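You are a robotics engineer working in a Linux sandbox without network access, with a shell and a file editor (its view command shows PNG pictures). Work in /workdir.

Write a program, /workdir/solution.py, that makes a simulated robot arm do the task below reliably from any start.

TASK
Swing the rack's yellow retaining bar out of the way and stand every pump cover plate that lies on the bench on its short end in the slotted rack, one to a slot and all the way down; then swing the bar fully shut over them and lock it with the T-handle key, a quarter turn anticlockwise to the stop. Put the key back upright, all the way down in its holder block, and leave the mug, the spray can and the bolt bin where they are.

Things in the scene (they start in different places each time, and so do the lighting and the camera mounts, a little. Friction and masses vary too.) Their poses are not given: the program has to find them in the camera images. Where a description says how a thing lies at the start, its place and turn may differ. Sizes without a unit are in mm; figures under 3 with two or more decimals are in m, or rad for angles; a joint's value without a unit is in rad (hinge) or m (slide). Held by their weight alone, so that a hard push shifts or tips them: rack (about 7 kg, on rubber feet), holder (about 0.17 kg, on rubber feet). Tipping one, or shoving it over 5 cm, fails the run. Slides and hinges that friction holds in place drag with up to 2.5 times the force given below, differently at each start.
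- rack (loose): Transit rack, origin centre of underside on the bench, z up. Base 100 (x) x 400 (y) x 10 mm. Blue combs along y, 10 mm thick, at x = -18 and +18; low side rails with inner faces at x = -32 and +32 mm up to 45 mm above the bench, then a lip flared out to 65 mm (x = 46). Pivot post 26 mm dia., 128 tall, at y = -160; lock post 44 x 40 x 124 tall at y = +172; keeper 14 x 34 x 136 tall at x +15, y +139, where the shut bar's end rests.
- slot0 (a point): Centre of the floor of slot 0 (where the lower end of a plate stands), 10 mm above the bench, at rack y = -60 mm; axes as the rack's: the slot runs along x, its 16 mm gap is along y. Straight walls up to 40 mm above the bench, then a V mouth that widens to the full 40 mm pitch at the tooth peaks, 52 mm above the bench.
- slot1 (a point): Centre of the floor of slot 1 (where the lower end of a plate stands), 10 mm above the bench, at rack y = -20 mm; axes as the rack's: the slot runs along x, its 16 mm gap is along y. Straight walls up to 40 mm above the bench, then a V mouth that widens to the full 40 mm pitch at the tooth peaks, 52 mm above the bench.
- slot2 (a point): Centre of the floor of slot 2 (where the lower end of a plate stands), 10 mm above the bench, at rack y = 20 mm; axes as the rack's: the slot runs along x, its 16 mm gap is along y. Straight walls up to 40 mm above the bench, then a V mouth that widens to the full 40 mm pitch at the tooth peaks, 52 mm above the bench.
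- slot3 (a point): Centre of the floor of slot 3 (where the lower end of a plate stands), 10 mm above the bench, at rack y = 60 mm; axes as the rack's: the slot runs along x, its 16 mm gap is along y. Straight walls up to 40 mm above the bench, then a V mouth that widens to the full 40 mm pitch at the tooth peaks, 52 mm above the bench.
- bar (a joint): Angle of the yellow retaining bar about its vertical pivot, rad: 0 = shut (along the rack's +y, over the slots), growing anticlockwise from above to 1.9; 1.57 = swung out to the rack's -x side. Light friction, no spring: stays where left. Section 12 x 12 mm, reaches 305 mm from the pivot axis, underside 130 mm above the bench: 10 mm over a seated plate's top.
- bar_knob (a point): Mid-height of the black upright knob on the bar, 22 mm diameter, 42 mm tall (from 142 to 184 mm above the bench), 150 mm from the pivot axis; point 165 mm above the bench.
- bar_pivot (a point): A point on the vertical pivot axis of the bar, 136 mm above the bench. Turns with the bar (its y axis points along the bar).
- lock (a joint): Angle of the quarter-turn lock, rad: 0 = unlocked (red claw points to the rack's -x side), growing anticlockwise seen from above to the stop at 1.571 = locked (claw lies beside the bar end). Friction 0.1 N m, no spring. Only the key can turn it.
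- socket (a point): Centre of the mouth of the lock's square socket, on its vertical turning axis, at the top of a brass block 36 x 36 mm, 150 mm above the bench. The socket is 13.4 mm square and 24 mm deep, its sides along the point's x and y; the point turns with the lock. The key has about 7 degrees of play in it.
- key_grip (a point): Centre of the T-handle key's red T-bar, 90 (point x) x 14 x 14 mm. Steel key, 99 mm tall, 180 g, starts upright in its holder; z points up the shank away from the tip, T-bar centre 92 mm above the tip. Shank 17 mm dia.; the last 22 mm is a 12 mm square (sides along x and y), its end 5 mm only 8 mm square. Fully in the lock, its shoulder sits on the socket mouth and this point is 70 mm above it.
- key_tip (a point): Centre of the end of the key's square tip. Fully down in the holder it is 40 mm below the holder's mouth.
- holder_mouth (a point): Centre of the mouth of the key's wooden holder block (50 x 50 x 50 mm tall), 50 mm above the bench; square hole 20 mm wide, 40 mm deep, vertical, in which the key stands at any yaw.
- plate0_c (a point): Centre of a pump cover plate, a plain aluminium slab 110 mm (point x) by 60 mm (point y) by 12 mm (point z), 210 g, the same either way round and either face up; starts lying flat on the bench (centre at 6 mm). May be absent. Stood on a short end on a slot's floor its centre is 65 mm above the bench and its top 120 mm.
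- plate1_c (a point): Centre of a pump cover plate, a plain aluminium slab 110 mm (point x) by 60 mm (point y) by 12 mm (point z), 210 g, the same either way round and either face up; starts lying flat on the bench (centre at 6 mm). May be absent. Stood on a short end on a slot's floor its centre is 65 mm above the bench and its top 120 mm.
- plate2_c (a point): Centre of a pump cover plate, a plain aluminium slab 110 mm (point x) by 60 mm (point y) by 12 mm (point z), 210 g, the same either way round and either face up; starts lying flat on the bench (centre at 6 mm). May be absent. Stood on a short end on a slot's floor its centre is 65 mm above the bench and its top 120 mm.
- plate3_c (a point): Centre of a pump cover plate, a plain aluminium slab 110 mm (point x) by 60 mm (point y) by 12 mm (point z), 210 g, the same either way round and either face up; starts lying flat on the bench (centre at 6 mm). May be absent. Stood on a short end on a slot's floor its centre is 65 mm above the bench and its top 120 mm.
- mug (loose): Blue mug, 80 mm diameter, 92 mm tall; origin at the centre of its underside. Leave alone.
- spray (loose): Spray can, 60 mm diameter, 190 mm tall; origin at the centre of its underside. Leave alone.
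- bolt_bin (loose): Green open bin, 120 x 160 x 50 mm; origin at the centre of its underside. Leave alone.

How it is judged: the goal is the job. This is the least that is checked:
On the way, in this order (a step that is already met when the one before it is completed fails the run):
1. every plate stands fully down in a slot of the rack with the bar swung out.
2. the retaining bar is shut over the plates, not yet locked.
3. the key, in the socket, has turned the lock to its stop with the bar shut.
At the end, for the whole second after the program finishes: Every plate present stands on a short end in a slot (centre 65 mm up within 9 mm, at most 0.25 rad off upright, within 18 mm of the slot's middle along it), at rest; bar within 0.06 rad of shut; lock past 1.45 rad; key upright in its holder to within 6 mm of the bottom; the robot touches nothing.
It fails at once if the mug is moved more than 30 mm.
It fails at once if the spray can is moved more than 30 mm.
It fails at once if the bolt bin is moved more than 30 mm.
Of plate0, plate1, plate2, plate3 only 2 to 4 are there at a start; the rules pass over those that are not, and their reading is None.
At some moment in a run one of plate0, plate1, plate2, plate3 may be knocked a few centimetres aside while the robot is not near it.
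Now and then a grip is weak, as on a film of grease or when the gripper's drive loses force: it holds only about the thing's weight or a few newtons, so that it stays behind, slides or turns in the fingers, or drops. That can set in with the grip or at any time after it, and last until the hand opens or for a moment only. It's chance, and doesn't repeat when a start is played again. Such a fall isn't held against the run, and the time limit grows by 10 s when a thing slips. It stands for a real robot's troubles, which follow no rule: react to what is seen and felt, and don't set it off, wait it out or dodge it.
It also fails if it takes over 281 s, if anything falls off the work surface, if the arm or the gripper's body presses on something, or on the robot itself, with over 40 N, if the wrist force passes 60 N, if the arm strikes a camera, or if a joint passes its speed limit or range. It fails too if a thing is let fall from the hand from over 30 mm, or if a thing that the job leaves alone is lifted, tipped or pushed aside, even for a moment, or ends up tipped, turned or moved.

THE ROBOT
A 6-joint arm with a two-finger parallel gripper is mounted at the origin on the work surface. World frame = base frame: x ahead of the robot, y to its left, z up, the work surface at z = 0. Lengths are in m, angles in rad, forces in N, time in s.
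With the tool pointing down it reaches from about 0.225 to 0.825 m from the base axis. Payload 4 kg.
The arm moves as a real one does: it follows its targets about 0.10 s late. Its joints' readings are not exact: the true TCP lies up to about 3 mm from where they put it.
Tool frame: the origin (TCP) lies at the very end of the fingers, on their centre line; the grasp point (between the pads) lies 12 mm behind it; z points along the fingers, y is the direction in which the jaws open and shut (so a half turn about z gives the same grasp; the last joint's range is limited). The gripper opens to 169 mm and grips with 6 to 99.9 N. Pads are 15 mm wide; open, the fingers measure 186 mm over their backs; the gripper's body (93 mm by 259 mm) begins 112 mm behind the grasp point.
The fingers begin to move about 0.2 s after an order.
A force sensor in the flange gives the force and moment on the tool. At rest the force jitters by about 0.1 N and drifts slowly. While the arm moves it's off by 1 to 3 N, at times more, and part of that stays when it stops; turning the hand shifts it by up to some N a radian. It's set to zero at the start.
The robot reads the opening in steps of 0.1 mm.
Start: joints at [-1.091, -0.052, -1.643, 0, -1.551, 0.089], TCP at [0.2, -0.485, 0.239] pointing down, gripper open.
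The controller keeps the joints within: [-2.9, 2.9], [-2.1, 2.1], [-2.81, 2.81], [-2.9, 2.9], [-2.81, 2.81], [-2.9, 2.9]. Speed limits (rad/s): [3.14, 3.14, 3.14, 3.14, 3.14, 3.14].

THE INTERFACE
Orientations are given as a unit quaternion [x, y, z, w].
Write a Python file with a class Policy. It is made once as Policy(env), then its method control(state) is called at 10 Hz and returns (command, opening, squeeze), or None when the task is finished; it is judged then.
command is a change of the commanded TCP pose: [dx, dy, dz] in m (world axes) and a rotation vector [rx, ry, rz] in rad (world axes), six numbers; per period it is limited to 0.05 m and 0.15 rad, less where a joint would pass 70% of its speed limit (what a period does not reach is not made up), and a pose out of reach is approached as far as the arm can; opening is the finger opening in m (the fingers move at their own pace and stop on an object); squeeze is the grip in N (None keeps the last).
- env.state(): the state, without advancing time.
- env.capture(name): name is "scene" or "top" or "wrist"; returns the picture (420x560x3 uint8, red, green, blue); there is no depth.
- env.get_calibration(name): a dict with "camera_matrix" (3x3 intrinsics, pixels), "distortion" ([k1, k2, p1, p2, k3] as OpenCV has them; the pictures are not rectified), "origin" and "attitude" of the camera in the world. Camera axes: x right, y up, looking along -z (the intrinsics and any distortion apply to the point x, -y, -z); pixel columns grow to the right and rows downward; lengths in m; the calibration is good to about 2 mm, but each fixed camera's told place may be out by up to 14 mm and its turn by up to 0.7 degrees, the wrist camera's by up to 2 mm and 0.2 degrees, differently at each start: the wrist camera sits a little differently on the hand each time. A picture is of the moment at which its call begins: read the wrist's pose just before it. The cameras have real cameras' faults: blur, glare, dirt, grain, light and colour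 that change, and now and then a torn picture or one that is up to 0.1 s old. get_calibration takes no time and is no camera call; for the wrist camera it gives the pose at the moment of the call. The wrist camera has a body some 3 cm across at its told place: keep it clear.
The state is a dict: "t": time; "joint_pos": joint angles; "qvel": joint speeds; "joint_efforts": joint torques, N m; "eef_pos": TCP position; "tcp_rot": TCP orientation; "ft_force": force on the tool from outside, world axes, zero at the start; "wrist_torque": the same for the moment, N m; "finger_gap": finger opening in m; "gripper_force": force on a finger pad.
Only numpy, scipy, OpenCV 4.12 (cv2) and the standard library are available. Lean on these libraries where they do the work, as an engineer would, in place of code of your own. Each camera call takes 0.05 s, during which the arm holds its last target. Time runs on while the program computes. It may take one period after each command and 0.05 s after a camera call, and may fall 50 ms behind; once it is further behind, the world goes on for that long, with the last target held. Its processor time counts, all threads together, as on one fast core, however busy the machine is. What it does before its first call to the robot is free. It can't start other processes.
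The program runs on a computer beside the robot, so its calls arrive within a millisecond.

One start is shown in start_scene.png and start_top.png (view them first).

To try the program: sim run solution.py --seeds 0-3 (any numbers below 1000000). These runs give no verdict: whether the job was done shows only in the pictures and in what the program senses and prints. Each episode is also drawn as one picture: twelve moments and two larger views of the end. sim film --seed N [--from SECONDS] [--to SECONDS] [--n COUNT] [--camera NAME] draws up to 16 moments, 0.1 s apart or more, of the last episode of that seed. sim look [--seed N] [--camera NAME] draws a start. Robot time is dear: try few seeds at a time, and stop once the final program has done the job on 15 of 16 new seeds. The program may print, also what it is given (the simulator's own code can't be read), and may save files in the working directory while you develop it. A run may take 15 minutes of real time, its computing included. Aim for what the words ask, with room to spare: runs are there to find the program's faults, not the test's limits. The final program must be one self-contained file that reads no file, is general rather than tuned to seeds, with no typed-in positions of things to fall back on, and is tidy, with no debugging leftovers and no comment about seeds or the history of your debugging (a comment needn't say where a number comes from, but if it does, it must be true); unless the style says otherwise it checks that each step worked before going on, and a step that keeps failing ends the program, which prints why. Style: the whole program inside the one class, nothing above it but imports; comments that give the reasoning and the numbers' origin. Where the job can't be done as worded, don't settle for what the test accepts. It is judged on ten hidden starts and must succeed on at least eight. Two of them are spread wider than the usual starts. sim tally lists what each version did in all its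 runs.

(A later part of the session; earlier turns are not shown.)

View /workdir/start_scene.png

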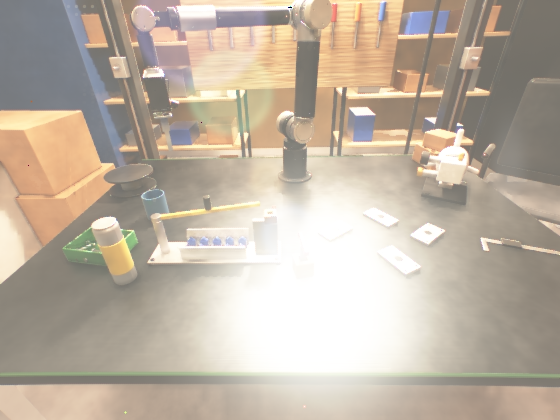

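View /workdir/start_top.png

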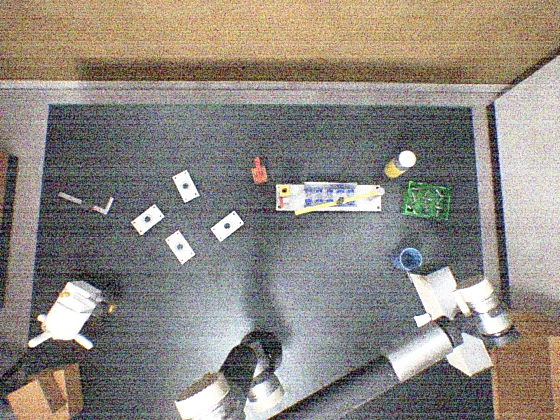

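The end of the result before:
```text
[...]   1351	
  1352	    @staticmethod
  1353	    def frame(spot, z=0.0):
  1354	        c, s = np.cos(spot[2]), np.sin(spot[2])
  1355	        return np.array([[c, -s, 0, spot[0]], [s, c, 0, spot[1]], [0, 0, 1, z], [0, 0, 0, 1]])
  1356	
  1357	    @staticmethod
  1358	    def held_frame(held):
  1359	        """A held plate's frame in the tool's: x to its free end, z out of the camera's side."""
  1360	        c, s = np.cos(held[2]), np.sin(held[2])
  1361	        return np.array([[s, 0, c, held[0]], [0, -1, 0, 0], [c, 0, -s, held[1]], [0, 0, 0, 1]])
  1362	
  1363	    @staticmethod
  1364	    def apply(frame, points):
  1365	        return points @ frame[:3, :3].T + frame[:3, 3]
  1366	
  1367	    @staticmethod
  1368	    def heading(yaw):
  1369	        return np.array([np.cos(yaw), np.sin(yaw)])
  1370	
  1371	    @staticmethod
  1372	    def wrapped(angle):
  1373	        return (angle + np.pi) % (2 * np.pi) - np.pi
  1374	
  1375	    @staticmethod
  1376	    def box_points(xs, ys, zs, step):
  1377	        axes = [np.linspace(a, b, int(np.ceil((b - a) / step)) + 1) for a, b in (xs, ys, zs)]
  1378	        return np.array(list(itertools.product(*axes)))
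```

```bash
cd /workdir && md5sum solution.py && sim run solution.py --seeds 106-109
```

```text
05b0840b88704c801a2d1d816adb00b2  solution.py
seed 106: ran (169.3 s, 1.65 s of it while the program computed)
  peaks (forces smoothed over 0.04 s; joint_speed as a share of its limit): {'wrist_N': 14.42, 'joint_speed': 0.5}
  printed:
      15.7 s  rack at [ 0.537 -0.233 -0.018], key at [0.678 0.04  2.732], 4 plates
      22.0 s  bar at 1.650 rad
      24.2 s  moving a plate that cannot be taken as it lies
      51.5 s  plate 1 stands in its slot
      53.8 s  moving a plate that cannot be taken as it lies
      76.9 s  plate 2 stands in its slot
      79.0 s  moving a plate that cannot be taken as it lies
     102.0 s  plate 3 stands in its slot
     104.7 s  moving a plate that cannot be taken as it lies
     129.5 s  plate 4 stands in its slot
     138.4 s  bar at 0.005 rad
     141.6 s  lock at 0.03 rad
     167.8 s  lock at 1.58 rad
     167.8 s  done
seed 107: ran (153.04 s, 1.74 s of it while the program computed)
  peaks (forces smoothed over 0.04 s; joint_speed as a share of its limit): {'wrist_N': 29.97, 'joint_speed': 0.5}
  printed:
      15.6 s  rack at [ 0.615 -0.142  0.094], key at [0.708 0.11  0.416], 3 plates
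      22.1 s  bar at 1.645 rad
      39.1 s  plate 1 stands in its slot
      41.4 s  moving a plate that cannot be taken as it lies
      56.6 s  the plate has slipped out of the hand
      80.2 s  plate 2 stands in its slot
      82.6 s  moving a plate that cannot be taken as it lies
     106.1 s  plate 3 stands in its slot
     121.4 s  bar at 0.010 rad
     124.8 s  lock at 0.05 rad
     151.6 s  lock at 1.57 rad
     151.6 s  done
seed 108: ran (119.07 s, 2.02 s of it while the program computed)
  peaks (forces smoothed over 0.04 s; joint_speed as a share of its limit): {'wrist_N': 13.78, 'joint_speed': 0.5}
  printed:
      15.9 s  rack at [ 0.507 -0.217 -0.065], key at [0.717 0.038 0.395], 2 plates
      22.3 s  bar at 1.645 rad
      42.5 s  plate 1 stands in its slot
      44.6 s  moving a plate that cannot be taken as it lies
      71.8 s  plate 2 stands in its slot
      87.1 s  bar at 0.005 rad
      90.8 s  lock at 0.01 rad
     117.6 s  lock at 1.58 rad
     117.6 s  done
seed 109: ran (200.38 s, 1.53 s of it while the program computed)
  peaks (forces smoothed over 0.04 s; joint_speed as a share of its limit): {'wrist_N': 15.77, 'joint_speed': 0.56}
  printed:
      15.8 s  rack at [ 0.44  -0.245 -0.073], key at [0.68  0.018 0.004], 4 plates
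      22.3 s  bar at 1.645 rad
      25.1 s  moving a plate that cannot be taken as it lies
      52.1 s  plate 1 stands in its slot
      54.3 s  moving a plate that cannot be taken as it lies
      78.8 s  plate 2 stands in its slot
      80.7 s  moving a plate that cannot be taken as it lies
     107.5 s  plate 3 stands in its slot
     110.3 s  moving a plate that cannot be taken as it lies
     135.7 s  plate 4 stands in its slot
     144.6 s  bar at 0.005 rad
     146.7 s  the key leans in its holder
     153.1 s  lock at 0.03 rad
     192.2 s  the key leans in its holder
     198.9 s  lock at 1.58 rad
     198.9 s  done
seed 106 drawn, picture: /workdir/pics/film_37_106.png
seed 107 drawn, picture: /workdir/pics/film_37_107.png
seed 108 drawn, picture: /workdir/pics/film_37_108.png
seed 109 drawn, picture: /workdir/pics/film_37_109.png
4 run
```

View /workdir/pics/film_37_107.png

View /workdir/pics/film_37_109.png

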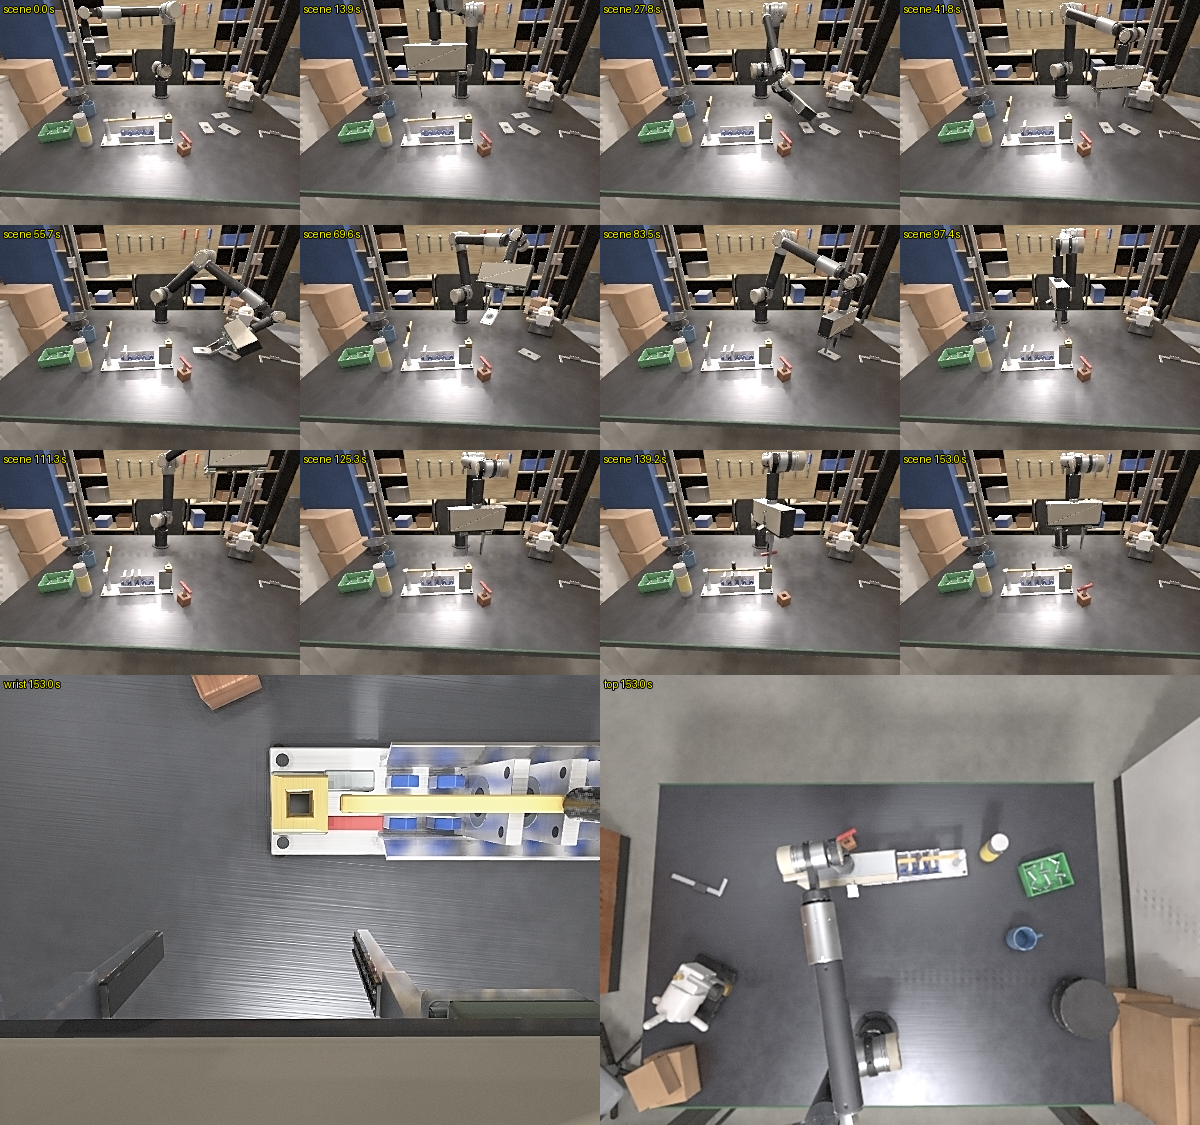

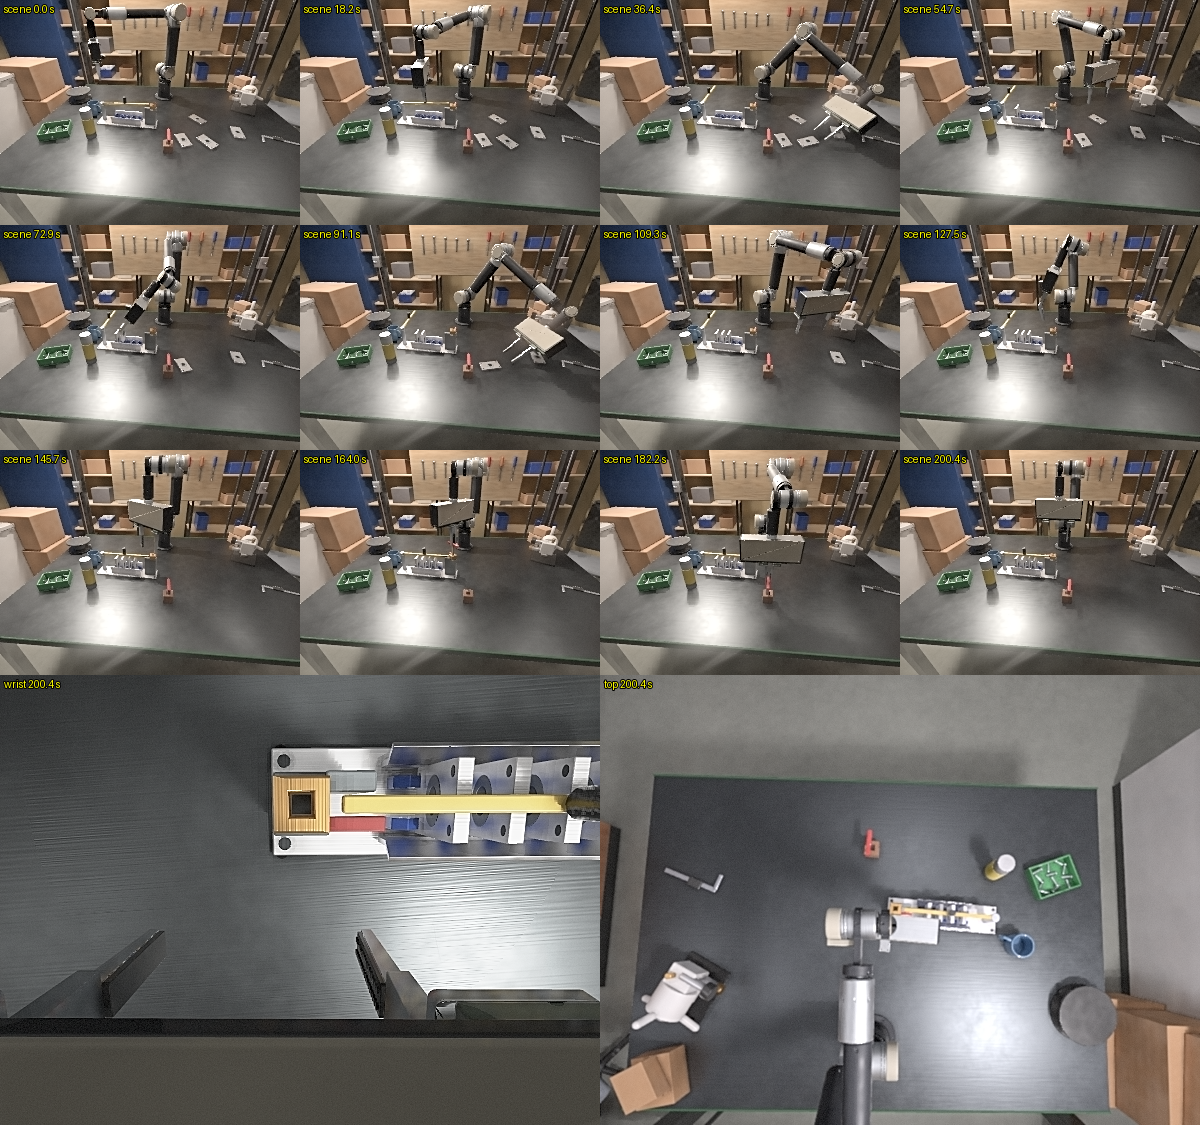

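```bash
cd /workdir && sim film --seed 109 --from 168 --to 198 --n 16 --camera wrist; sim film --seed 109 --from 144 --to 167 --n 16 --camera wrist
```

```text
picture: /workdir/pics/part_3_109.png
picture: /workdir/pics/part_4_109.png
```

View /workdir/pics/part_3_109.png

View /workdir/pics/part_4_109.png

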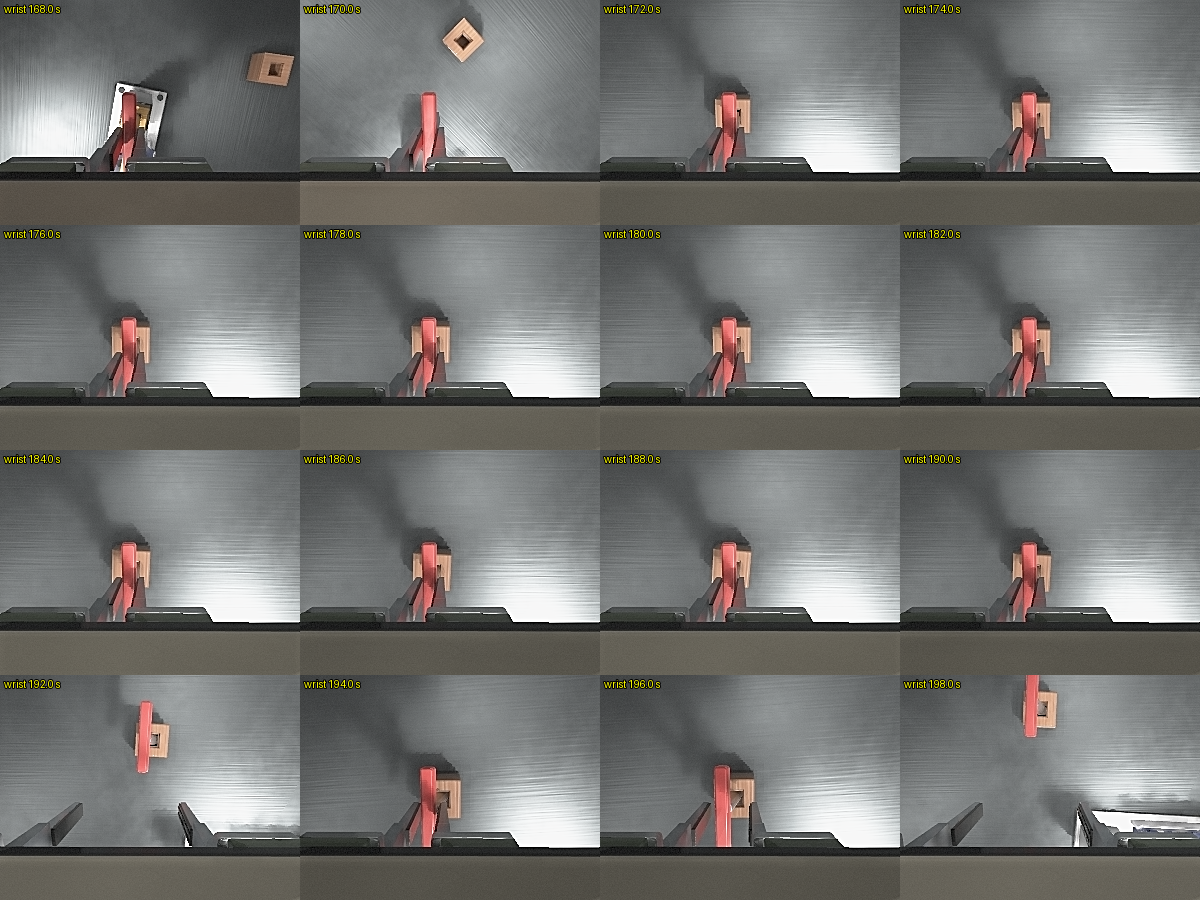

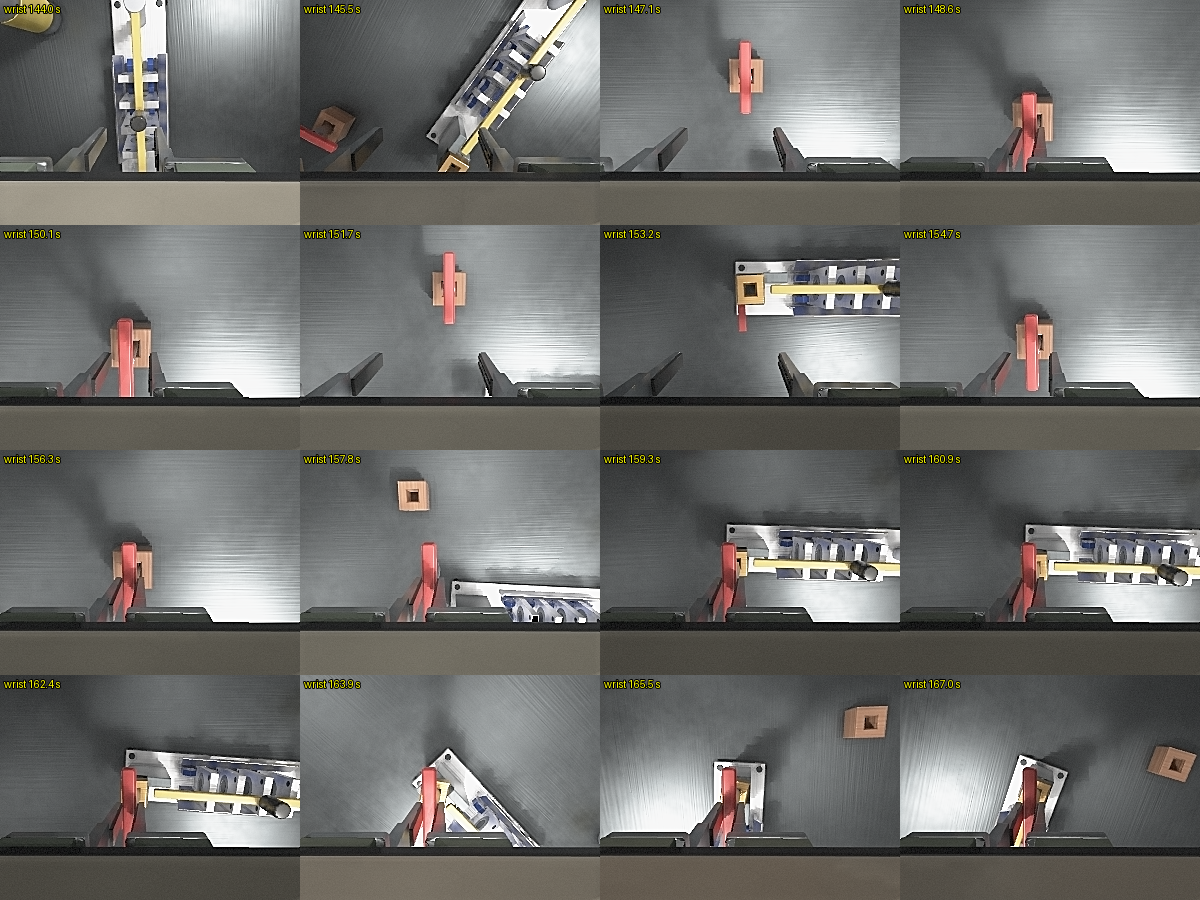

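```bash
cd /workdir && cat devtail.py; cat show.py; cat off2.py; cat tr.py
```

```text

import pickle as _pk, traceback as _tb, time as _tm
_Base = Policy
class Policy(_Base):
    def __init__(s, env):
        s.L=[]; s.V=[]; s.F=[]; s.id=int(abs(env.get_calibration('top')['origin'][0])*1e6)
        super().__init__(env)
    def control(s, st):
        try: r=super().control(st)
        except Exception: print(_tb.format_exc()); r=None
        g=s.job; names=[]
        while g is not None and hasattr(g,'gi_code'): names.append(g.gi_code.co_name); g=g.gi_yieldfrom
        s.L.append((st,None if s.pose is None else s.pose.copy(),'/'.join(names[1:]),s.opening))
        path='/'.join(names)
        for f in FAULTS.get(s.id,FAULTS.get(0,[])):
            if r is None or len(f)>3 and f[3]<=0: continue
            if len(f)>3: f[3]-=1; r=(r[0],st['finger_gap']+.004,r[2]) if f[2]=='drop' else (r[0],r[1],6.)
            elif f[0] in path:
                f[1]-=1
                if f[1]<=0: f.append(3 if f[2]=='drop' else 25); s.say('FORCED '+f[2]+' in '+path)
        if r is None:
            print('log',s.id,'mount',s.mount_error.round(4))
            _pk.dump((s.L,s.V,s.F,s.rack,s.mount_error),open('/workdir/d/r_%d.pkl'%s.id,'wb'))
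        return r
    def look(s):
        cap=s.env.capture; ims=[]
        class E:
            get_calibration=staticmethod(s.env.get_calibration); state=staticmethod(s.env.state)
            def capture(_,n): ims.append(cap(n)); return ims[-1]
        env=s.env; s.env=E()
        v=yield from super().look()
        s.env=env; v.i=len(s.V)
        s.V.append(dict(t=s.state['t'],im=ims[-1],axes=v.axes,origin=v.origin,matrix=v.matrix,tool=v.tool,who=s.L[-1][2]))
        return v
    def fit(s,edges,views,place,guess,spread):
        p,sc=super().fit(edges,views,place,guess,spread)
        for v in views: s.F.append((v.i,s.project(v,s.apply(place(p,v),edges[:,:3])),sc,p,np.array(guess)))
        return p,sc
    def upright_pick(s,*a):
        if NOGRIP.get(s.id,0)>0: NOGRIP[s.id]-=1; return None
        return super().upright_pick(*a)
NOGRIP={}
import pickle,sys,cv2,numpy as np
np.set_printoptions(precision=4,suppress=True,linewidth=170)
L,V,F,rack,me=pickle.load(open(f'd/r_{sys.argv[1]}.pkl','rb'))
t0,t1=float(sys.argv[2]),float(sys.argv[3]); out=[]
for i,v in enumerate(V):
    if not t0<=v['t']<=t1: continue
    im=np.ascontiguousarray(v['im'][:330,:,::-1]); g=np.log(.35)/np.log(max(np.median(im),5)/255)
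    if g<1: im=(255*(im/255)**g).astype('u1')
    fs=sorted([f for f in F if f[0]==i],key=lambda f:-f[2])
    for k,f in enumerate(fs):
        if k==0 or f[2]>.6:
            for p in f[1]: cv2.circle(im,tuple(np.clip(p,-1e4,1e4).round().astype(int).tolist()),0,(0,255,0) if f[2]>.55 else (255,0,255),1)
    w=[n for n in v['who'].split('/') if n not in('look','wait','look_at')]
    cv2.putText(im,f"{v['t']:.1f} {w[-1]} "+' '.join('%.2f'%f[2] for f in fs[:4]),(3,322),0,.5,(0,255,255),1)
    if fs: print(round(v['t'],1),w[-1],round(fs[0][2],2),fs[0][3],fs[0][3]-fs[0][4])
    out.append(im)
while len(out)%4: out.append(out[0]*0)
cv2.imwrite('m.png',np.vstack([np.hstack(out[i:i+4]) for i in range(0,len(out),4)]))
import pickle,glob,cv2,numpy as np,sys
from types import SimpleNamespace
from solution import Policy
from off import Env,mkview
from scipy.spatial.transform import Rotation as R
P=Policy(Env())
def view(v):
    w=mkview(P,dict(origin=v['origin'],attitude=R.from_matrix(v['axes']*[1,-1,-1]).as_quat(),camera_matrix=v['matrix']),dict(tcp_rot=R.from_matrix(v['tool'][:3,:3]).as_quat(),eef_pos=v['tool'][:3,3]),v['im']);return w
def drive(g):
    try:
        while True: next(g)
    except StopIteration as e: return e.value
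fit=P.fit;last=[]
def f(*a):
    r=fit(*a);last.append(r);return r
P.fit=f;P.say=lambda t:None;look=P.look
if __name__=='__main__':
  for fn in sorted(glob.glob('d/r_*')):
    L,V,F,rack,me=pickle.load(open(fn,'rb'));print(fn);P.rack=rack
    for i,v in enumerate(V):
        P.look=look;w=view(v)
        def lk():
            return w;yield
        P.look=lk;P.state=dict(finger_gap=.06,gripper_force=80,t=0)
        if 'check_held' in v['who']:
            r=drive(P.check_held_plate(np.array([.0215,.0276,np.radians(38)])));print('  held',round(v['t']),r and round(r,4),last[-1][0],round(last[-1][1],2))
        if 'find_key' in v['who']:
            print('  key',[(f[3][3].round(4),round(f[2],2)) for f in F if f[0]==i and len(f[3])==4])
        if 'is_seated' in v['who']:
            ys=[]
            for y in P.SLOTS_Y:
                g=P.is_seated(y)
                try: next(g)
                except Exception: pass
                ys.append('%.2f/%.1f'%(last[-1][1],np.abs(last[-1][0][:3]).max()*1e3))
            print('  seat',ys)
import pickle,sys,numpy as np
np.set_printoptions(precision=1,suppress=True,linewidth=170,floatmode='fixed')
L,V,F,rack,me=pickle.load(open(f'd/r_{sys.argv[1]}.pkl','rb'))
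t0,t1=float(sys.argv[2]),float(sys.argv[3])
for st,p,n,o in L:
    if t0<=st['t']<=t1 and p is not None and (len(sys.argv)<5 or any(k in n for k in sys.argv[4].split(','))): print('%.1f'%st['t'],st['eef_pos']*1e3,(p[:3]-st['eef_pos'])*1e3,np.degrees(p[3:]),'F',st['ft_force'],'Tz %.2f gap %.1f gf %.0f'%(st['wrist_torque'][2],st['finger_gap']*1e3,st['gripper_force']),'/'.join(n.split('/')[-3:]))
```

```bash
cd /workdir && cat > keytail.py <<'E'
def _run(s):
    s.wake()
    yield from s.find_everything()
    yield from s.swing_bar(0.0, tolerance=0.03)
    yield from s.lock_bar()
Policy.run=_run
E
cat > devk.sh <<'E'
#!/bin/bash
cat solution.py devtail.py keytail.py > dev.py; echo "FAULTS=${2:-dict()}" >> dev.py; sim run dev.py --seeds $1 | grep -v -e drawn -e printed:
E
chmod +x devk.sh; ./devk.sh 109
```

```text
seed 109: ran (78.33 s, 1.73 s of it while the program computed)
  peaks (forces smoothed over 0.04 s; joint_speed as a share of its limit): {'wrist_N': 15.63, 'joint_speed': 0.43}
      16.0 s  rack at [ 0.44  -0.245 -0.073], key at [0.68  0.018 0.004], 4 plates
      22.3 s  bar at 0.005 rad
      24.3 s  the key leans in its holder
      30.7 s  lock at 0.03 rad
      69.7 s  the key leans in its holder
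      76.9 s  lock at 1.57 rad
      76.9 s  done
    log 360642 mount [-0.0004 -0.0027 -0.0005]
1 run
```

```bash
cd /workdir && python3 show.py 360642 23 80; python3 - <<'E'
import pickle,numpy as np
np.set_printoptions(precision=4,suppress=True,linewidth=170)
L,V,F,rack,me=pickle.load(open('d/r_360642.pkl','rb'))
for f in F:
    if V[f[0]]['t']>23: print(round(V[f[0]]['t'],1),len(f[1]),round(f[2],2),f[3],f[4])
E
python3 tr.py 360642 24 75 put_key_home,straighten | awk 'NR%3==0' | head -120
```

View /workdir/m.png

```text
24.3 find_key 1.0 [ 0.6777  0.0216  0.0055 -0.      0.9698] [ 0.0009  0.0003  0.0055 -0.     -0.0302]
29.3 find_key 1.0 [ 0.6779  0.0213  0.004  -0.      0.981 ] [ 0.0011 -0.      0.004  -0.     -0.019 ]
30.7 measure_lock 0.97 [ 0.4506 -0.0724 -0.0391] [-0.0017  0.0007  0.0541]
69.7 find_key 1.0 [ 0.664   0.0272  0.0088 -0.0086  1.0528] [ 0.0008  0.0002  0.0001 -0.0086  0.0528]
75.4 find_key 1.0 [ 0.6647  0.026   0.1308 -0.0062  1.0371] [ 0.0005  0.0003  0.0006 -0.0062  0.0371]
76.9 measure_lock 0.98 [ 0.4504 -0.0723  1.4935] [-0.0019  0.0009  0.0667]
24.3 64 0.45 [ 0.678   0.0201 -0.0003] [0.6768 0.0213 0.    ]
24.3 82 1.0 [ 0.6777  0.0216  0.0055 -0.      0.9698] [0.6768 0.0213 0.     0.     1.    ]
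24.3 82 1.0 [ 0.6778  0.0217  0.0064 -0.0015  0.9734] [0.6777 0.0216 0.0055 0.     1.    ]
29.3 64 0.48 [0.6779 0.0201 0.0015] [0.6768 0.0213 0.    ]
29.3 82 1.0 [ 0.6779  0.0213  0.004  -0.      0.981 ] [0.6768 0.0213 0.     0.     1.    ]
29.3 82 1.0 [ 0.6779  0.0213  0.0048 -0.0021  0.9883] [0.6779 0.0213 0.004  0.     1.    ]
30.7 64 0.97 [ 0.4506 -0.0724 -0.0391] [ 0.4523 -0.0731 -0.0931]
69.7 64 0.47 [ 0.6738  0.0185 -0.0113] [0.6738 0.0183 0.    ]
69.7 82 0.93 [ 0.6632  0.027   0.0088 -0.      1.021 ] [0.6648 0.0273 0.     0.     1.    ]
69.7 82 1.0 [ 0.664   0.0272  0.0088 -0.0086  1.0528] [0.6632 0.027  0.0088 0.     1.    ]
75.4 64 0.44 [ 0.6742  0.015  -0.0053] [0.6738 0.0153 0.    ]
75.4 64 0.0 [0.7368 0.0933 0.    ] [0.7368 0.0933 0.    ]
75.4 82 0.93 [ 0.6642  0.0258  0.1302 -0.      1.017 ] [0.6678 0.0243 0.1745 0.     1.    ]
75.4 82 1.0 [ 0.6647  0.026   0.1308 -0.0062  1.0371] [0.6642 0.0258 0.1302 0.     1.    ]
76.9 64 0.98 [ 0.4504 -0.0723  1.4935] [ 0.4523 -0.0731  1.4269]
24.7 [614.7  39.1 170.7] [ 27.7  -7.4 -16.9] [0.3 0.0] F [-0.3 -0.9  1.1] Tz -0.03 gap 100.0 gf 0 grip_key/travel/follow
25.0 [661.8  25.5 142.2] [16.0 -3.9 -9.7] [0.4 0.0] F [ 2.1 -1.8  0.3] Tz -0.04 gap 42.9 gf 0 grip_key/travel/follow
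25.3 [678.4  19.8 130.0] [ -0.6   1.9 -10.7] [0.4 0.0] F [ 0.4 -1.5  0.6] Tz -0.04 gap 40.0 gf 0 grip_key/move/follow
25.6 [678.6  20.2 110.9] [ -0.8   1.4 -11.2] [0.4 0.0] F [ 0.2 -1.5  0.8] Tz -0.04 gap 40.0 gf 0 grip_key/move/follow
25.9 [677.7  20.8  97.8] [ 0.0  0.9 -0.3] [0.4 0.0] F [ 0.6 -1.4  0.3] Tz -0.05 gap 40.0 gf 0 grip/wait_for_fingers/wait
26.2 [677.9  21.1  97.6] [-0.1  0.6 -0.1] [0.4 0.0] F [ 0.9 -1.6  1.5] Tz -0.05 gap 13.9 gf 6 grip/wait_for_fingers/wait
26.5 [677.8  21.1  97.6] [ 0.2  0.2 -0.1] [0.4 0.0] F [ 0.8 -1.4  2.2] Tz -0.06 gap 13.9 gf 6 straighten_key/move/follow
26.8 [677.9  21.0  97.5] [ 1.6 -2.2  0.0] [0.4 0.0] F [ 0.6 -1.2  7.5] Tz -0.05 gap 13.9 gf 6 straighten_key/move/follow
27.1 [678.3  20.6  97.4] [ 1.6 -2.3  0.1] [0.4 0.0] F [ 0.4 -0.8  7.3] Tz -0.04 gap 13.9 gf 6 lock_bar/straighten_key/wait
27.4 [678.3  20.6  97.4] [ 1.6 -2.3  0.1] [0.4 0.0] F [ 0.4 -0.7  7.0] Tz -0.04 gap 13.9 gf 6 release/wait_for_fingers/wait
27.7 [679.0  19.5  96.1] [ 0.9 -1.2  1.4] [0.4 0.0] F [ 1.8 -0.9  0.5] Tz -0.04 gap 38.7 gf 0 release/wait_for_fingers/wait
28.0 [679.9  17.7  97.5] [-0.1  0.6 15.0] [0.4 0.0] F [ 0.4 -1.2 -0.4] Tz -0.03 gap 40.0 gf 0 let_go/move/follow
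28.3 [679.9  17.2 122.7] [-0.1  1.2 14.8] [0.4 0.0] F [ 1.1 -1.2 -0.3] Tz -0.04 gap 40.0 gf 0 let_go/move/follow
48.9 [679.9  17.6 145.8] [-0.1  0.7 -0.3] [0.2 0.0] F [ 0.7 -1.2 -1.3] Tz -0.05 gap 13.2 gf 80 seat/rest_force/wait
49.2 [679.8  17.6 143.6] [ 0.0  0.7 -2.7] [0.2 0.0] F [ 0.8 -1.5 -1.3] Tz -0.06 gap 13.2 gf 80 lock_bar/put_key_home/seat
49.5 [679.8  17.6 139.4] [ 0.1  0.7 -2.7] [0.2 0.0] F [ 0.5 -1.4 -1.3] Tz -0.05 gap 13.2 gf 80 lock_bar/put_key_home/seat
49.8 [679.8  17.6 135.0] [ 0.1  0.7 -2.7] [0.2 0.0] F [ 0.2 -1.4 -1.2] Tz -0.05 gap 13.2 gf 80 lock_bar/put_key_home/seat
50.1 [679.8  17.6 130.6] [ 0.1  0.7 -2.7] [0.2 0.0] F [ 0.7 -1.4 -1.3] Tz -0.04 gap 13.2 gf 80 lock_bar/put_key_home/seat
50.4 [679.8  17.6 126.3] [ 0.0  0.7 -2.7] [0.2 0.0] F [ 0.4 -1.7 -1.2] Tz -0.04 gap 13.2 gf 80 lock_bar/put_key_home/seat
50.7 [679.8  17.6 122.0] [ 0.1  0.7 -2.7] [0.2 0.0] F [ 0.6 -1.3 -1.0] Tz -0.03 gap 13.2 gf 80 lock_bar/put_key_home/seat
51.0 [679.8  17.6 117.6] [ 0.1  0.7 -2.7] [0.2 0.0] F [ 0.6 -1.5 -1.1] Tz -0.04 gap 13.2 gf 80 lock_bar/put_key_home/seat
51.3 [679.8  17.6 115.2] [ 0.1  0.8 -2.7] [0.2 0.0] F [ 0.5 -0.6  7.2] Tz -0.05 gap 13.2 gf 80 lock_bar/put_key_home/seat
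51.6 [680.1  17.9 115.0] [-1.1  2.1 -0.9] [0.2 0.0] F [-0.4 -1.7  9.3] Tz -0.05 gap 13.2 gf 80 lock_bar/put_key_home/seat
51.9 [679.5  17.8 115.0] [-1.1 -1.3 -0.9] [0.2 0.0] F [ 1.0 -1.3  9.2] Tz -0.05 gap 13.2 gf 80 lock_bar/put_key_home/seat
52.2 [679.7  16.7 115.1] [ 2.3  0.1 -0.9] [0.2 0.0] F [0.3 1.2 9.4] Tz -0.04 gap 13.2 gf 80 lock_bar/put_key_home/seat
52.5 [681.0  17.4 115.0] [ 0.9  3.1 -0.9] [0.2 0.0] F [-1.5 -0.5  9.6] Tz -0.06 gap 13.2 gf 80 lock_bar/put_key_home/seat
52.8 [680.4  17.8 115.0] [-2.2  3.5 -0.9] [0.2 0.0] F [-0.1 -1.4  9.8] Tz -0.04 gap 13.2 gf 80 lock_bar/put_key_home/seat
53.1 [679.0  17.8 114.9] [-2.9  0.1 -0.9] [0.2 0.0] F [ 1.6 -1.3  9.0] Tz -0.05 gap 13.2 gf 80 lock_bar/put_key_home/seat
53.4 [678.6  17.0 115.0] [-0.2 -2.3 -0.9] [0.2 0.0] F [1.9 1.2 9.4] Tz -0.04 gap 13.2 gf 80 lock_bar/put_key_home/seat
53.7 [679.7  15.7 115.2] [ 2.6 -0.7 -0.9] [0.2 0.0] F [0.5 1.8 8.8] Tz -0.06 gap 13.2 gf 80 lock_bar/put_key_home/seat
54.0 [681.6  16.1 115.2] [ 2.7  2.4 -0.9] [0.2 0.0] F [-2.4  1.5 10.3] Tz -0.08 gap 13.2 gf 80 lock_bar/put_key_home/seat
54.3 [681.9  18.1 115.0] [ 0.7  4.1 -0.9] [0.2 0.0] F [-2.8 -1.9  9.5] Tz -0.06 gap 13.2 gf 80 lock_bar/put_key_home/seat
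54.6 [680.6  18.4 114.9] [-2.0  4.7 -0.9] [0.2 0.0] F [-0.5 -3.0  9.7] Tz -0.06 gap 13.2 gf 80 lock_bar/put_key_home/seat
54.9 [679.1  18.4 114.9] [-3.8  2.2 -0.9] [0.2 0.0] F [ 1.3 -2.7  8.6] Tz -0.06 gap 13.2 gf 80 lock_bar/put_key_home/seat
55.2 [677.8  17.8 115.0] [-2.9 -1.2 -0.9] [0.2 0.0] F [ 3.6 -1.1  7.5] Tz -0.05 gap 13.2 gf 80 lock_bar/put_key_home/seat
55.5 [677.8  16.1 115.0] [-0.4 -2.7 -0.9] [0.2 0.0] F [3.2 1.8 9.7] Tz -0.04 gap 13.2 gf 80 lock_bar/put_key_home/seat
55.8 [679.6  14.8 115.3] [ 1.9 -1.8 -0.9] [0.2 0.0] F [0.2 2.5 9.0] Tz -0.03 gap 13.2 gf 80 lock_bar/put_key_home/seat
56.1 [681.3  14.9 115.3] [ 3.5  0.4 -0.9] [0.2 0.0] F [-2.3  2.3 10.4] Tz -0.07 gap 13.2 gf 80 lock_bar/put_key_home/seat
56.4 [682.9  16.6 115.1] [ 2.9  2.7 -0.9] [0.2 0.0] F [-3.6  0.1 11.4] Tz -0.06 gap 13.2 gf 80 lock_bar/put_key_home/seat
56.7 [683.1  17.6 115.1] [ 0.8  5.4 -0.9] [0.2 0.0] F [-3.5 -2.2 10.8] Tz -0.07 gap 13.2 gf 80 lock_bar/put_key_home/seat
57.0 [681.5  18.3 114.9] [-1.4  6.3 -0.9] [0.2 0.0] F [-1.3 -3.3 10.1] Tz -0.07 gap 13.2 gf 80 lock_bar/put_key_home/seat
57.3 [679.8  18.4 114.9] [-3.6  5.3 -0.9] [0.2 0.0] F [ 1.1 -2.9  8.9] Tz -0.05 gap 13.2 gf 80 lock_bar/put_key_home/seat
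57.6 [678.0  18.2 114.9] [-4.4  2.2 -0.9] [0.2 0.0] F [ 3.9 -2.8  7.0] Tz -0.06 gap 13.2 gf 80 lock_bar/put_key_home/seat
57.9 [677.0  17.3 115.0] [-3.7 -1.0 -0.9] [0.2 0.0] F [ 5.0 -1.1  6.5] Tz -0.03 gap 13.2 gf 80 lock_bar/put_key_home/seat
58.2 [677.0  15.7 115.1] [-1.4 -2.8 -0.9] [0.2 0.0] F [4.2 2.0 9.7] Tz -0.03 gap 13.2 gf 80 lock_bar/put_key_home/seat
58.5 [678.6  14.0 115.4] [ 0.8 -2.7 -0.9] [0.2 0.0] F [1.3 2.6 8.3] Tz -0.05 gap 13.2 gf 80 lock_bar/put_key_home/seat
58.8 [680.2  13.6 115.4] [ 3.3 -1.5 -0.9] [0.2 0.0] F [-0.7  3.2  9.7] Tz -0.06 gap 13.2 gf 80 lock_bar/put_key_home/seat
59.1 [682.6  13.8 115.3] [ 3.8  1.2 -0.9] [0.2 0.0] F [-3.5  2.0 11.0] Tz -0.05 gap 13.2 gf 80 lock_bar/put_key_home/seat
59.4 [684.2  15.9 115.3] [ 3.1  3.1 -0.9] [0.2 0.0] F [-4.1 -0.7 11.7] Tz -0.06 gap 13.2 gf 80 lock_bar/put_key_home/seat
59.7 [684.5  16.4 115.3] [ 1.4  6.5 -0.9] [0.2 0.0] F [-3.9 -2.9 11.3] Tz -0.07 gap 13.2 gf 80 lock_bar/put_key_home/seat
60.0 [683.4  17.5 115.1] [-0.7  7.7 -0.9] [0.2 0.0] F [-2.9 -3.7  9.9] Tz -0.07 gap 13.2 gf 80 lock_bar/put_key_home/seat
60.3 [681.0  17.7 114.9] [-2.1  7.4 -0.9] [0.2 0.0] F [ 0.0 -3.6  8.9] Tz -0.07 gap 13.2 gf 80 lock_bar/put_key_home/seat
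60.6 [679.5  17.6 114.9] [-4.3  6.3 -0.9] [0.2 0.0] F [ 1.9 -2.9  7.6] Tz -0.05 gap 13.2 gf 80 lock_bar/put_key_home/seat
60.9 [677.4  17.4 114.9] [-5.1  3.8 -0.9] [0.2 0.0] F [ 4.4 -2.5  6.4] Tz -0.02 gap 13.2 gf 80 lock_bar/put_key_home/seat
61.2 [675.5  16.9 115.0] [-3.8  0.2 -0.9] [0.2 0.0] F [ 4.6 -0.5  7.1] Tz -0.03 gap 13.2 gf 80 lock_bar/put_key_home/seat
61.5 [675.3  16.0 115.0] [-2.1 -2.8 -0.9] [0.2 0.0] F [4.7 1.4 8.8] Tz -0.03 gap 13.2 gf 80 lock_bar/put_key_home/seat
61.8 [676.4  13.8 115.3] [-0.0 -3.2 -0.9] [0.2 0.0] F [2.3 2.8 7.8] Tz -0.02 gap 13.2 gf 80 lock_bar/put_key_home/seat
62.1 [678.0  12.6 115.5] [ 2.5 -2.8 -0.9] [0.2 0.0] F [0.1 3.7 9.0] Tz -0.04 gap 13.2 gf 80 lock_bar/put_key_home/seat
62.4 [680.3  12.2 115.2] [ 4.2 -1.3 -0.9] [0.2 0.0] F [-2.2  2.3  9.8] Tz -0.05 gap 13.2 gf 80 lock_bar/put_key_home/seat
62.7 [682.9  12.7 115.3] [ 4.5  1.2 -0.9] [0.2 0.0] F [-4.7  2.3 12.3] Tz -0.05 gap 13.2 gf 80 lock_bar/put_key_home/seat
63.0 [685.4  14.7 115.8] [ 3.4  3.1 -0.9] [0.2 0.0] F [-4.3 -0.2 12.4] Tz -0.06 gap 13.2 gf 80 lock_bar/put_key_home/seat
63.3 [686.1  15.2 116.0] [ 2.1  6.7 -0.9] [0.2 0.0] F [-3.7 -2.4 11.8] Tz -0.06 gap 13.2 gf 80 lock_bar/put_key_home/seat
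63.6 [686.1  16.6 116.1] [-0.3  7.7 -0.9] [0.2 0.0] F [-3.1 -3.4  9.3] Tz -0.06 gap 13.2 gf 80 lock_bar/put_key_home/seat
63.9 [682.8  16.7 115.3] [-0.5  7.7 -0.9] [0.2 0.0] F [-2.7 -3.5  9.1] Tz -0.08 gap 13.2 gf 80 lock_bar/put_key_home/seat
64.2 [680.3  16.7 114.9] [-1.5  7.5 -0.9] [0.2 0.0] F [-0.6 -3.1  9.2] Tz -0.06 gap 13.2 gf 80 lock_bar/put_key_home/seat
64.5 [678.8  16.7 114.9] [-3.4  6.9 -0.9] [0.2 0.0] F [ 1.2 -3.3  8.3] Tz -0.05 gap 13.2 gf 80 lock_bar/put_key_home/seat
64.8 [677.3  16.5 114.9] [-5.1  5.6 -0.9] [0.2 0.0] F [ 3.5 -3.3  6.7] Tz -0.05 gap 13.2 gf 80 lock_bar/put_key_home/seat
65.1 [674.4  17.0 114.9] [-4.3  2.0 -0.9] [0.2 0.0] F [ 4.2 -3.0  6.6] Tz -0.03 gap 13.2 gf 80 lock_bar/put_key_home/seat
65.4 [673.7  16.5 115.0] [-3.0 -1.7 -0.9] [0.2 0.0] F [ 4.8 -1.5  6.7] Tz -0.05 gap 13.2 gf 80 lock_bar/put_key_home/seat
65.7 [673.9  14.4 115.1] [-1.0 -3.1 -0.9] [0.2 0.0] F [3.8 2.0 8.5] Tz -0.03 gap 13.2 gf 80 lock_bar/put_key_home/seat
66.0 [675.5  12.4 115.5] [ 0.8 -3.5 -0.9] [0.2 0.0] F [1.3 2.9 8.8] Tz -0.07 gap 13.2 gf 80 lock_bar/put_key_home/seat
66.3 [677.0  10.8 115.5] [ 3.4 -2.5 -0.9] [0.2 0.0] F [-0.6  3.2  8.8] Tz -0.06 gap 13.2 gf 80 lock_bar/put_key_home/seat
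66.6 [679.8  10.4 115.3] [ 4.7 -1.1 -0.9] [0.2 0.0] F [-3.1  2.0 11.0] Tz -0.06 gap 13.2 gf 80 lock_bar/put_key_home/seat
66.9 [683.4  10.7 115.9] [ 4.4  1.1 -0.9] [0.2 0.0] F [-3.9  1.8 12.6] Tz -0.08 gap 13.2 gf 80 lock_bar/put_key_home/seat
67.2 [685.8  12.3 116.2] [ 4.0  3.2 -0.9] [0.2 0.0] F [-4.6 -1.1 12.1] Tz -0.04 gap 13.2 gf 80 lock_bar/put_key_home/seat
67.5 [687.0  12.7 116.3] [ 3.3  6.8 -0.9] [0.2 0.0] F [-4.8 -2.6 12.0] Tz -0.03 gap 13.2 gf 80 lock_bar/put_key_home/seat
69.9 [607.3  41.0 174.3] [14.0 -3.0 -9.9] [0.3 0.0] F [-1.3 -1.2  1.6] Tz -0.06 gap 100.0 gf 0 grip_key/travel/follow
70.2 [636.6  34.0 151.9] [ 22.6  -5.6 -15.9] [0.5 0.0] F [ 0.6 -1.4  0.9] Tz -0.03 gap 60.3 gf 0 grip_key/travel/follow
70.5 [663.2  25.3 131.6] [ 0.8  1.9 -5.7] [0.5 0.0] F [ 1.1 -1.3  0.2] Tz -0.03 gap 40.0 gf 0 grip_key/move/follow
70.8 [665.7  25.6 119.8] [ -1.7   1.6 -15.8] [0.5 0.0] F [ 0.8 -1.0  0.9] Tz -0.05 gap 40.0 gf 0 grip_key/move/follow
71.1 [664.0  26.1  99.7] [-0.0  1.1 -2.2] [0.5 0.0] F [ 1.0 -1.7  0.5] Tz -0.06 gap 40.0 gf 0 grip/wait_for_fingers/wait
71.4 [664.1  26.4  97.6] [-0.1  0.8 -0.1] [0.5 0.0] F [ 0.9 -1.6  0.4] Tz -0.06 gap 24.3 gf 0 grip/wait_for_fingers/wait
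71.7 [664.1  26.4  97.6] [-0.1  0.9 -0.1] [0.5 0.0] F [ 0.9 -1.6  1.5] Tz -0.06 gap 15.0 gf 6 straighten_key/grip_key/wait
72.0 [663.9  26.4  97.3] [ 2.5 -0.5  0.2] [0.5 0.0] F [ 1.0 -1.3  5.1] Tz -0.05 gap 15.0 gf 6 straighten_key/move/follow
72.3 [666.9  26.5  97.4] [ 4.2 -3.3  0.1] [0.5 0.0] F [-1.2 -0.2  6.9] Tz -0.05 gap 15.0 gf 6 straighten_key/move/follow
72.6 [671.4  24.5  98.0] [ 4.5 -4.0 -0.5] [0.5 0.0] F [-2.7  0.5  9.7] Tz -0.04 gap 14.9 gf 6 straighten_key/move/follow
72.9 [676.5  22.1  98.6] [ 3.0 -3.6 -1.1] [0.5 0.0] F [-2.6  0.5 10.2] Tz -0.02 gap 14.6 gf 6 straighten_key/move/follow
73.2 [678.6  20.6  98.1] [ 1.3 -2.2 -0.6] [0.5 0.0] F [-2.4  0.1  8.7] Tz -0.03 gap 14.4 gf 6 lock_bar/straighten_key/wait
73.5 [678.6  20.6  98.1] [ 1.2 -2.2 -0.6] [0.5 0.0] F [-2.2 -0.1  8.5] Tz -0.00 gap 14.4 gf 6 release/wait_for_fingers/wait
73.8 [679.6  19.5  96.5] [ 0.2 -1.2  1.0] [0.5 0.0] F [ 0.3 -1.0  0.2] Tz -0.04 gap 38.8 gf 0 release/wait_for_fingers/wait
74.1 [679.8  17.9  97.0] [ 0.0  0.4 15.5] [0.5 0.0] F [ 0.6 -1.1 -0.7] Tz -0.02 gap 40.0 gf 0 let_go/move/follow
74.4 [679.9  17.6 122.6] [-0.1  0.8 14.9] [0.5 0.0] F [ 0.7 -1.1 -0.5] Tz -0.04 gap 40.0 gf 0 let_go/move/follow
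```

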